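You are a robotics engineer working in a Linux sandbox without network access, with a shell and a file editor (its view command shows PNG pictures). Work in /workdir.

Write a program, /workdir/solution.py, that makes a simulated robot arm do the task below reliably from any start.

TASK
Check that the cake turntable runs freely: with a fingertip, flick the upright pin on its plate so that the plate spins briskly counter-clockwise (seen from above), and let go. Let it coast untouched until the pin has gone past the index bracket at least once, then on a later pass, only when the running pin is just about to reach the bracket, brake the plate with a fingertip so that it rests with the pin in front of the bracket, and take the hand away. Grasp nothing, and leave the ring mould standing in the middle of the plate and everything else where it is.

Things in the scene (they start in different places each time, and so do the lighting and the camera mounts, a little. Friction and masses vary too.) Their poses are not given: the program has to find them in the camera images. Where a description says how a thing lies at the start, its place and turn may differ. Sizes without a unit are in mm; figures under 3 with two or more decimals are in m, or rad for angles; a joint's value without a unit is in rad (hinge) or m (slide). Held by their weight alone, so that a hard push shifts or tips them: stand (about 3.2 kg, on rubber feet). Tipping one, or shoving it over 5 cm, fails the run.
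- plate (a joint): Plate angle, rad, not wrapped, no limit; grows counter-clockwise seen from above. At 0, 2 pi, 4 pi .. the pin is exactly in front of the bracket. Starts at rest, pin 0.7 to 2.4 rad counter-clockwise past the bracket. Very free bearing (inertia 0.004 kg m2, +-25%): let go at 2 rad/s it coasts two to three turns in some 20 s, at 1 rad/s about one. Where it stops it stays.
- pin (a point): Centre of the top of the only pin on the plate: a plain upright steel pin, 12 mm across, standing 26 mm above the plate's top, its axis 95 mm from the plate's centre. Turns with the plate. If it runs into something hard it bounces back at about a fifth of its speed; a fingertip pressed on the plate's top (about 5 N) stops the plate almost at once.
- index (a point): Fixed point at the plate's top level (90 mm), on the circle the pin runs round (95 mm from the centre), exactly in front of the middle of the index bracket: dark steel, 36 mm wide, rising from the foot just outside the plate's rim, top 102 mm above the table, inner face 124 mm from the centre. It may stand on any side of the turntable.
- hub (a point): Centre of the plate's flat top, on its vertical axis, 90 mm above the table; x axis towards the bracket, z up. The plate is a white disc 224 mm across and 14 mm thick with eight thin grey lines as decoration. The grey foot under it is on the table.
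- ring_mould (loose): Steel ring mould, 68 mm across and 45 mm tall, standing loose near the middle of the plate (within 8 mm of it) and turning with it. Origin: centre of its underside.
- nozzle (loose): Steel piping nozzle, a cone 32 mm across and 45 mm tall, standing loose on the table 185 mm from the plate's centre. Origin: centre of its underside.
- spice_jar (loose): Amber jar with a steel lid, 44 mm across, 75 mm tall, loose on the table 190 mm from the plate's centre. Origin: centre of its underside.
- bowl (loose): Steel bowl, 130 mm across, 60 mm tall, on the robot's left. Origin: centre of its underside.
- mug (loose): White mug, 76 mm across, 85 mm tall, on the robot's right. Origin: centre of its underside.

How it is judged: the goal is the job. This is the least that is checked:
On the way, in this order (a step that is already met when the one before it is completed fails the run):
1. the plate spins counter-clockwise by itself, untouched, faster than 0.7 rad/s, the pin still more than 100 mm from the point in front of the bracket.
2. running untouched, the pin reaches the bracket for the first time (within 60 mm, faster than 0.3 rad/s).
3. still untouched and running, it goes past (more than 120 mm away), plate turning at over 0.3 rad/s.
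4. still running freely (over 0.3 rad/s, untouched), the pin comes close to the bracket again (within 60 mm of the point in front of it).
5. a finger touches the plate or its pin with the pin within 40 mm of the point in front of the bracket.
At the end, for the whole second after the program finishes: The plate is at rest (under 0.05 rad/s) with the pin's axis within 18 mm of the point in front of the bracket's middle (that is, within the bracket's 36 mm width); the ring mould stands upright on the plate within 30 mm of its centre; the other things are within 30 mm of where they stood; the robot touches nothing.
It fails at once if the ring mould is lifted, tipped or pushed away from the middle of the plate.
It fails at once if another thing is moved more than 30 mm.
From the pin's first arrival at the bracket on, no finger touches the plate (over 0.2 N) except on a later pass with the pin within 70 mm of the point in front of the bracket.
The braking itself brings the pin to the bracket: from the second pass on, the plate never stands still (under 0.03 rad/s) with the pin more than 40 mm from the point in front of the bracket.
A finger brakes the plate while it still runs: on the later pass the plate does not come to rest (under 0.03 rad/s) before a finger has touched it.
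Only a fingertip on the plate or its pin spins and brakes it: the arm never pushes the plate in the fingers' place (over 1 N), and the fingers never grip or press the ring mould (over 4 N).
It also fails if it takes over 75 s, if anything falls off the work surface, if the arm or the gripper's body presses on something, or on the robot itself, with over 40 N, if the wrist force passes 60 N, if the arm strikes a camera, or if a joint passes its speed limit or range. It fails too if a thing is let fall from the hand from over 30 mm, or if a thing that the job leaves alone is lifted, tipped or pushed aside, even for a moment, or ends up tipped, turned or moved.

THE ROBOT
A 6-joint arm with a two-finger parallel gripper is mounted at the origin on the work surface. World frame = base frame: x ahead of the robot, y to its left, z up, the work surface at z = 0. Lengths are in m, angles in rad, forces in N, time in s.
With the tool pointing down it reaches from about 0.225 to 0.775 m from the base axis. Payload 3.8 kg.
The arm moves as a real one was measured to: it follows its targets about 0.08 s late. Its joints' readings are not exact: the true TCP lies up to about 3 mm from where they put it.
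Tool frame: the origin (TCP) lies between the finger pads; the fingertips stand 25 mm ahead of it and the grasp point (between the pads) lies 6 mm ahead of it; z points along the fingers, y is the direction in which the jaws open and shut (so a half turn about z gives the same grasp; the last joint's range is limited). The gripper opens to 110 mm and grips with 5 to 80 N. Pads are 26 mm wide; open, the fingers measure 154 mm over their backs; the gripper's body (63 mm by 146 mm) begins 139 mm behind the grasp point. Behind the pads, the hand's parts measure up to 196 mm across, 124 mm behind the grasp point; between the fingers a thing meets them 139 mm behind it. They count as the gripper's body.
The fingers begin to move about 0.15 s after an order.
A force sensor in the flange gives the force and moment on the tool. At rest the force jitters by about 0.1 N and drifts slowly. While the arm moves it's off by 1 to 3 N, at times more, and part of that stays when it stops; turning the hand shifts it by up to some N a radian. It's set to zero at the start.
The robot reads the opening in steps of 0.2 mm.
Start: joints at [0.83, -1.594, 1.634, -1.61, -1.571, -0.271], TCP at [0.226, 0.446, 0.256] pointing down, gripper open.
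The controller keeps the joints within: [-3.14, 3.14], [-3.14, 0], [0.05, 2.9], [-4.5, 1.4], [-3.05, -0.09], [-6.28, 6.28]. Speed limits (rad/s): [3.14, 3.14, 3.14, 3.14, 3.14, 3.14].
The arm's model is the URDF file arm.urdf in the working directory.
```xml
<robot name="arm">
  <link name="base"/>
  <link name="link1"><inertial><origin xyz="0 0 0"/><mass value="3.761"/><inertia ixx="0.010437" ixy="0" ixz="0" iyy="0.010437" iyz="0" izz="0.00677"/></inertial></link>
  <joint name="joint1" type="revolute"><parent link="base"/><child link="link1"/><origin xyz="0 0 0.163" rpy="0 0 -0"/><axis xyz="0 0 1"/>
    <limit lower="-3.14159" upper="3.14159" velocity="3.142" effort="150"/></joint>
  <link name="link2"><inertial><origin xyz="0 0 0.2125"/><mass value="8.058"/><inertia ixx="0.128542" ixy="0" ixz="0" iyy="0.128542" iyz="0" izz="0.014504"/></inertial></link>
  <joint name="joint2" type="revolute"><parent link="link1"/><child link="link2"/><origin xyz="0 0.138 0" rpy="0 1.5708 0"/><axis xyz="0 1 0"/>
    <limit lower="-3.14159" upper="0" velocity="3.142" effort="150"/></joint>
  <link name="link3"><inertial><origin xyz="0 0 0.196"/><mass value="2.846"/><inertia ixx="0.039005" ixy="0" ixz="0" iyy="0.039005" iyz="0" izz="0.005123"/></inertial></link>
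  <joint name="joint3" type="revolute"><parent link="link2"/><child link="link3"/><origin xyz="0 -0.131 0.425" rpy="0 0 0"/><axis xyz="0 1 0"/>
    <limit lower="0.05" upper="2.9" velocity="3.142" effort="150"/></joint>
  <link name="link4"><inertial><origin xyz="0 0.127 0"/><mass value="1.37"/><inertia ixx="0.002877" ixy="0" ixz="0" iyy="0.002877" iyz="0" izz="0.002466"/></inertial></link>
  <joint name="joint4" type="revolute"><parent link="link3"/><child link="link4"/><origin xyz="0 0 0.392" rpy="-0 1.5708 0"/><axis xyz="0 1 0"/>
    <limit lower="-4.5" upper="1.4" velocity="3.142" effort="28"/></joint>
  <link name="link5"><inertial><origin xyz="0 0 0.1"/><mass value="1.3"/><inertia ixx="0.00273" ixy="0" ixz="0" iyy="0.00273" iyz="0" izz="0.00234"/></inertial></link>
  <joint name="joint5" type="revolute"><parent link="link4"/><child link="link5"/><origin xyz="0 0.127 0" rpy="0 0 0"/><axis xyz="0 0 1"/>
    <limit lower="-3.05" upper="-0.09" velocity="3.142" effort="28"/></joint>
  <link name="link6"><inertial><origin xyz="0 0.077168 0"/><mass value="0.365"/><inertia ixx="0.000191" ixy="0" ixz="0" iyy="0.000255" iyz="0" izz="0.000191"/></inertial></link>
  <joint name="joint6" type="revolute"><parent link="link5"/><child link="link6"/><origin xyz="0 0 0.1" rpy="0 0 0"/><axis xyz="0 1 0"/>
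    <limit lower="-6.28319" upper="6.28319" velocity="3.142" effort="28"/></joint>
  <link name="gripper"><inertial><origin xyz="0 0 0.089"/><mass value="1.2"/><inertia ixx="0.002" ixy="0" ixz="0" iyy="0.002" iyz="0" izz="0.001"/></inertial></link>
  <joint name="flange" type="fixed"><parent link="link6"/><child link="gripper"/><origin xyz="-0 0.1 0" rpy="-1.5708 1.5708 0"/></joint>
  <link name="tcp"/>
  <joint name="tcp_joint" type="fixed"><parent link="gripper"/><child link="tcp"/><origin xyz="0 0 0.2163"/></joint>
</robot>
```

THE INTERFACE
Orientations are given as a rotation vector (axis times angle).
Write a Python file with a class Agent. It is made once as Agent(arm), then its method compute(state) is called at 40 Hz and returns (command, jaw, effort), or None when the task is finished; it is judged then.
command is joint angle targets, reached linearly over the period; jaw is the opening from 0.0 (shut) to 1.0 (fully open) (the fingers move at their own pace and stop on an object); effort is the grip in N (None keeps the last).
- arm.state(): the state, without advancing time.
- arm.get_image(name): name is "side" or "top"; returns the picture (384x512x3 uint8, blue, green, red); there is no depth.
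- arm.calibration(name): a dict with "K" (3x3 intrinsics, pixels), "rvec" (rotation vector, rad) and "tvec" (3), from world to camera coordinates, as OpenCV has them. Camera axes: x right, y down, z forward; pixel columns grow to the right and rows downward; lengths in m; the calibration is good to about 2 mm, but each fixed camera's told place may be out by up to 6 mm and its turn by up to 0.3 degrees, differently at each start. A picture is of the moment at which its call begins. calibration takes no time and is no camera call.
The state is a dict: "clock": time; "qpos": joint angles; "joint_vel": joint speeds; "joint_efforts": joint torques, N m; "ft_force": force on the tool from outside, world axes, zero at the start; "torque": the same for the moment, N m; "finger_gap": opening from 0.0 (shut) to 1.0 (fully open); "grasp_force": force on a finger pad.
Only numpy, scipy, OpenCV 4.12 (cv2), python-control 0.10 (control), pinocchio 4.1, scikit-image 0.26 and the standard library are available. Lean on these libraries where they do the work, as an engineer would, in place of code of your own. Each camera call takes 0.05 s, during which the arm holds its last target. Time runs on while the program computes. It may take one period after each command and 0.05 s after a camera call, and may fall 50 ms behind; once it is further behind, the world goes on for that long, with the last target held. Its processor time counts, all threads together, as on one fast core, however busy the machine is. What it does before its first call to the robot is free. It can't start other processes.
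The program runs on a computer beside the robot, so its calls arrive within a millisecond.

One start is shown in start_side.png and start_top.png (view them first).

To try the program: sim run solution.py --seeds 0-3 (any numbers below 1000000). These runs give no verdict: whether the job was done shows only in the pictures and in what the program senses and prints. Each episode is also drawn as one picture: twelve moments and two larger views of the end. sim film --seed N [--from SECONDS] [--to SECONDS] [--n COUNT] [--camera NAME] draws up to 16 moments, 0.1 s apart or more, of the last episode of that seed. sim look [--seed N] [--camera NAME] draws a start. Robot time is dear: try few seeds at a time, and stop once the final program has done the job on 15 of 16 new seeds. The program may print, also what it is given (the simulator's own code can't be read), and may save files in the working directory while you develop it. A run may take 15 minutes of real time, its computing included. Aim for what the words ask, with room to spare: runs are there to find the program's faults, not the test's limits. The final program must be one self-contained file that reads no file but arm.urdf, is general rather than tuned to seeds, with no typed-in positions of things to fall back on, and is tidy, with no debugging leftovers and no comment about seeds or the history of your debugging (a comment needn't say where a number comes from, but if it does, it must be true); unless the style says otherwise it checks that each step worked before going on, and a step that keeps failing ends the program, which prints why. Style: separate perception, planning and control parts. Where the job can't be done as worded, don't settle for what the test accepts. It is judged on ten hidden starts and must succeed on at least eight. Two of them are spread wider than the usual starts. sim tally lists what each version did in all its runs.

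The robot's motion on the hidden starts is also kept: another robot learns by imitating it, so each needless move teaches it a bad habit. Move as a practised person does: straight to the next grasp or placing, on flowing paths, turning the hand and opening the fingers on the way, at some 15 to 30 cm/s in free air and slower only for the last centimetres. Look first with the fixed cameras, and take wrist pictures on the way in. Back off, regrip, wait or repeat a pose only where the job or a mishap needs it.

View /workdir/start_side.png

View /workdir/start_top.png

```bash
cd /workdir; ls -la; sim --help; cat arm.urdf | head -5; nproc; python3 -V
```

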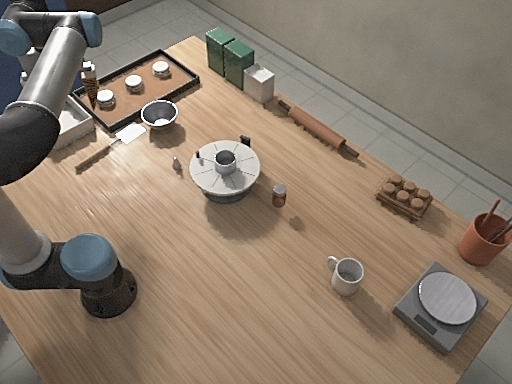

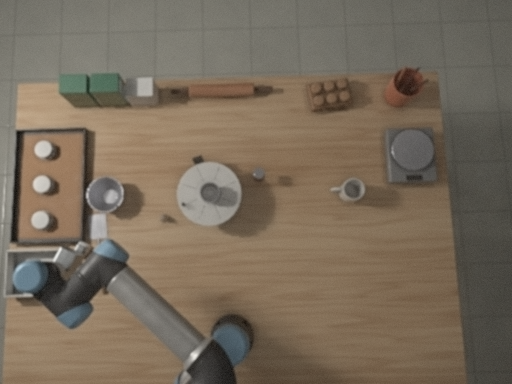

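```text
total 564
drwxr-xr-x  3 agent agent   4096 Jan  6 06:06 .
drwxr-xr-x 23 root  root    4096 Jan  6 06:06 ..
-rw-r--r--  1 agent agent   2853 Jan  1  1970 arm.urdf
drwxr-xr-x  2 agent agent   4096 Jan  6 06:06 pics
-rw-r--r--  1 agent agent 306641 Jan  1  1970 start_side.png
-rw-r--r--  1 agent agent 250790 Jan  1  1970 start_top.png
usage: sim [-h] {run,look,film,tally} ...

positional arguments:
  {run,look,film,tally}

options:
  -h, --help            show this help message and exit
<robot name="arm">
  <link name="base"/>
  <link name="link1"><inertial><origin xyz="0 0 0"/><mass value="3.761"/><inertia ixx="0.010437" ixy="0" ixz="0" iyy="0.010437" iyz="0" izz="0.00677"/></inertial></link>
  <joint name="joint1" type="revolute"><parent link="base"/><child link="link1"/><origin xyz="0 0 0.163" rpy="0 0 -0"/><axis xyz="0 0 1"/>
    <limit lower="-3.14159" upper="3.14159" velocity="3.142" effort="150"/></joint>
4
Python 3.13.15
```

```bash
cd /workdir; for c in run look film tally; do sim $c --help; done; ls pics; sim look --seed 1; ls pics
```

```text
usage: sim run [-h] [--seeds SEEDS] [--film] program

positional arguments:
  program

options:
  -h, --help     show this help message and exit
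  --seeds SEEDS
  --film
usage: sim look [-h] [--seed SEED] [--camera CAMERA]

options:
  -h, --help       show this help message and exit
  --seed SEED
  --camera CAMERA
usage: sim film [-h] [--seed SEED] [--from START] [--to STOP] [--n N]
                [--camera CAMERA]

options:
  -h, --help       show this help message and exit
  --seed SEED
  --from START
  --to STOP
  --n N
  --camera CAMERA
usage: sim tally [-h] [program]

positional arguments:
  program

options:
  -h, --help  show this help message and exit
picture: /workdir/pics/look_1.png
look_1.png
```

```bash
cd /workdir; mkdir -p data; cat > grab.py <<'E'
import numpy as np, pickle, glob, time
class Agent:
    def __init__(s, arm): s.arm=arm
    def compute(s, st):
        a=s.arm
        d={'cal':{n:a.calibration(n) for n in('side','top')},'st':st,'im':{'side':[],'top':[]}}
        for i in range(2):
            for n in('side','top'):
                d['im'][n].append(a.get_image(n)); print(a.state()['clock'])
        k=len(glob.glob('/workdir/data/g*.pkl'))
        pickle.dump(d,open('/workdir/data/g%d.pkl'%time.time_ns(),'wb'))
        print(d['cal'],st)
        return None
E
time sim run grab.py --seeds 0-11 | head -80; ls data pics
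```

View /workdir/pics/look_1.png

```text
seed 0: ran (1.5 s)
  peaks (forces smoothed over 0.04 s; joint_speed as a share of its limit): {'wrist_N': 0.02, 'joint_speed': 0.0}
  printed:
    0.05
    0.1
    0.15
    0.2
    {'side': {'K': array([[438.14695294,   0.        , 255.87371795],
           [  0.        , 438.14695294, 189.73413945],
           [  0.        ,   0.        ,   1.        ]]), 'rvec': array([ 2.30718254, -0.94934046,  0.34059107]), 'tvec': array([-0.41419784,  0.28660806,  1.19627122])}, 'top': {'K': array([[486.68623289,   0.        , 243.35883658],
           [  0.        , 486.68623289, 185.74203605],
           [  0.        ,   0.        ,   1.        ]]), 'rvec': array([ 2.12772472, -2.14323136,  0.17860864]), 'tvec': array([-0.07906407,  0.51107378,  1.66984992])}} {'clock': 0.0, 'qpos': array([ 0.829692, -1.594308,  1.633824, -1.610292, -1.5708  , -0.271332]), 'joint_vel': array([ 0.00173084, -0.00098984, -0.00333784, -0.00141879, -0.00292051,
           -0.00033793]), 'joint_efforts': array([ 6.64471097e-03, -2.34670092e+01, -2.45593420e+01, -2.81719449e+00,
            7.01594613e-03,  3.20718713e-03]), 'ft_force': array([0., 0., 0.]), 'torque': array([-7.92672645e-05, -1.11531574e-03,  6.74666088e-04]), 'grasp_force': 0.0, 'finger_gap': 1.0009773755656108}
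seed 1: ran (1.5 s)
  peaks (forces smoothed over 0.04 s; joint_speed as a share of its limit): {'wrist_N': 0.02, 'joint_speed': 0.0}
  printed:
    0.05
    0.1
    0.15
    0.2
    {'side': {'K': array([[438.14695294,   0.        , 255.87371795],
           [  0.        , 438.14695294, 189.73413945],
           [  0.        ,   0.        ,   1.        ]]), 'rvec': array([ 2.29558994, -0.99298426,  0.32350934]), 'tvec': array([-0.39441659,  0.30669184,  1.20363483])}, 'top': {'K': array([[486.68623289,   0.        , 243.35883658],
           [  0.        , 486.68623289, 185.74203605],
           [  0.        ,   0.        ,   1.        ]]), 'rvec': array([ 2.10832938, -2.15174959,  0.17879356]), 'tvec': array([-0.05517291,  0.50750361,  1.69096281])}} {'clock': 0.0, 'qpos': array([ 0.829704, -1.594296,  1.6338  , -1.610304, -1.5708  , -0.271296]), 'joint_vel': array([-0.00067358,  0.00070511, -0.00282501, -0.0001164 ,  0.00377024,
            0.0026959 ]), 'joint_efforts': array([ 8.37587127e-03, -2.34774775e+01, -2.45553908e+01, -2.81600894e+00,
            1.58375537e-02,  7.44805641e-03]), 'ft_force': array([0., 0., 0.]), 'torque': array([0.01292714, 0.0086176 , 0.00487109]), 'grasp_force': 0.0, 'finger_gap': 1.0009773755656108}
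seed 2: ran (1.5 s)
  peaks (forces smoothed over 0.04 s; joint_speed as a share of its limit): {'wrist_N': 0.02, 'joint_speed': 0.0}
  printed:
    0.05
    0.1
    0.15
    0.2
    {'side': {'K': array([[438.14695294,   0.        , 255.87371795],
           [  0.        , 438.14695294, 189.73413945],
           [  0.        ,   0.        ,   1.        ]]), 'rvec': array([ 2.31051096, -0.9906062 ,  0.35011219]), 'tvec': array([-0.41762739,  0.30611538,  1.21462755])}, 'top': {'K': array([[486.68623289,   0.        , 243.35883658],
           [  0.        , 486.68623289, 185.74203605],
           [  0.        ,   0.        ,   1.        ]]), 'rvec': array([ 2.15837027, -2.12388038,  0.20150763]), 'tvec': array([-0.08982063,  0.5139715 ,  1.69388503])}} {'clock': 0.0, 'qpos': array([ 0.829716, -1.594296,  1.633812, -1.610292, -1.570812, -0.271284]), 'joint_vel': array([-0.00110718, -0.00146575,  0.00235518,  0.00128281,  0.00208548,
           -0.00289458]), 'joint_efforts': array([ 6.67338944e-03, -2.34845144e+01, -2.45596539e+01, -2.81735364e+00,
            7.74031845e-03, -5.73653646e-03]), 'ft_force': array([0., 0., 0.]), 'torque': array([-0.00019845,  0.00187803,  0.00141621]), 'grasp_force': 0.0, 'finger_gap': 1.0009773755656108}
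seed 3: ran (1.5 s)
  peaks (forces smoothed over 0.04 s; joint_speed as a share of its limit): {'wrist_N': 0.02, 'joint_speed': 0.0}
  printed:
    0.05
    0.1
    0.15
    0.2
    {'side': {'K': array([[438.14695294,   0.        , 255.87371795],
           [  0.        , 438.14695294, 189.73413945],
           [  0.        ,   0.        ,   1.        ]]), 'rvec': array([ 2.30083952, -0.98021937,  0.35763498]), 'tvec': array([-0.40337824,  0.29249468,  1.18775232])}, 'top': {'K': array([[486.68623289,   0.        , 243.35883658],
           [  0.        , 486.68623289, 185.74203605],
           [  0.        ,   0.        ,   1.        ]]), 'rvec': array([ 2.16727084, -2.1180024 ,  0.15372704]), 'tvec': array([-0.06982263,  0.48943633,  1.70535891])}} {'clock': 0.0, 'qpos': array([ 0.829704, -1.594296,  1.6338  , -1.610304, -1.570776, -0.271296]), 'joint_vel': array([-0.00167978,  0.00182943,  0.00052462,  0.00197494, -0.00070821,
           -0.00207806]), 'joint_efforts': array([-8.18485050e-06, -2.34963371e+01, -2.45614524e+01, -2.80839740e+00,
            1.15074495e-02, -1.13087136e-03]), 'ft_force': array([0., 0., 0.]), 'torque': array([-0.01017682,  0.00159397,  0.00775805]), 'grasp_force': 0.0, 'finger_gap': 1.0009773755656108}
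seed 4: ran (1.5 s)
  peaks (forces smoothed over 0.04 s; joint_speed as a share of its limit): {'wrist_N': 0.02, 'joint_speed': 0.0}
  printed:
    0.05
    0.1
    0.15
    0.2
    {'side': {'K': array([[438.14695294,   0.        , 255.87371795],
           [  0.        , 438.14695294, 189.73413945],
           [  0.        ,   0.        ,   1.        ]]), 'rvec': array([ 2.34009763, -0.91593225,  0.31013293]), 'tvec': array([-0.40843116,  0.26775678,  1.23550556])}, 'top': {'K': array([[486.68623289,   0.        , 243.35883658],
           [  0.        , 486.68623289, 185.74203605],
           [  0.        ,   0.        ,   1.        ]]), 'rvec': array([ 2.13871847, -2.11506374,  0.17367998]), 'tvec': array([-0.06972175,  0.50901736,  1.69420129])}} {'clock': 0.0, 'qpos': array([ 0.829704, -1.594296,  1.633812, -1.610292, -1.570788, -0.271296]), 'joint_vel': array([-0.00038787,  0.00091554, -0.00084487, -0.00152371, -0.00162613,
            0.00048915]), 'joint_efforts': array([ 5.28116894e-03, -2.34907084e+01, -2.45614882e+01, -2.81418785e+00,
            6.00947615e-04, -4.35457373e-03]), 'ft_force': array([0., 0., 0.]), 'torque': array([ 0.00180529, -0.00337649,  0.01580032]), 'grasp_force': 0.0, 'finger_gap': 1.0009773755656108}
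seed 5: ran (1.5 s)
  peaks (forces smoothed over 0.04 s; joint_speed as a share of its limit): {'wrist_N': 0.02, 'joint_speed': 0.0}
  printed:
    0.05
    0.1
    0.15
    0.2
    {'side': {'K': array([[438.14695294,   0.        , 255.87371795],
           [  0.        , 438.14695294, 189.73413945],
           [  0.        ,   0.        ,   1.        ]]), 'rvec': array([ 2.2781525 , -1.00026604,  0.33292612]), 'tvec': array([-0.38952601,  0.31919278,  1.21013533])}, 'top': {'K': array([[486.68623289,   0.        , 243.35883658],
data:
g1799215621250735191.pkl
g1799215623531747506.pkl
g1799215623639561671.pkl
g1799215623825071124.pkl
g1799215631679293569.pkl
g1799215633558965481.pkl
g1799215633831796461.pkl
g1799215634778074933.pkl

pics:
look_1.png

real	0m21.343s
user	0m0.082s
sys	0m0.014s
```

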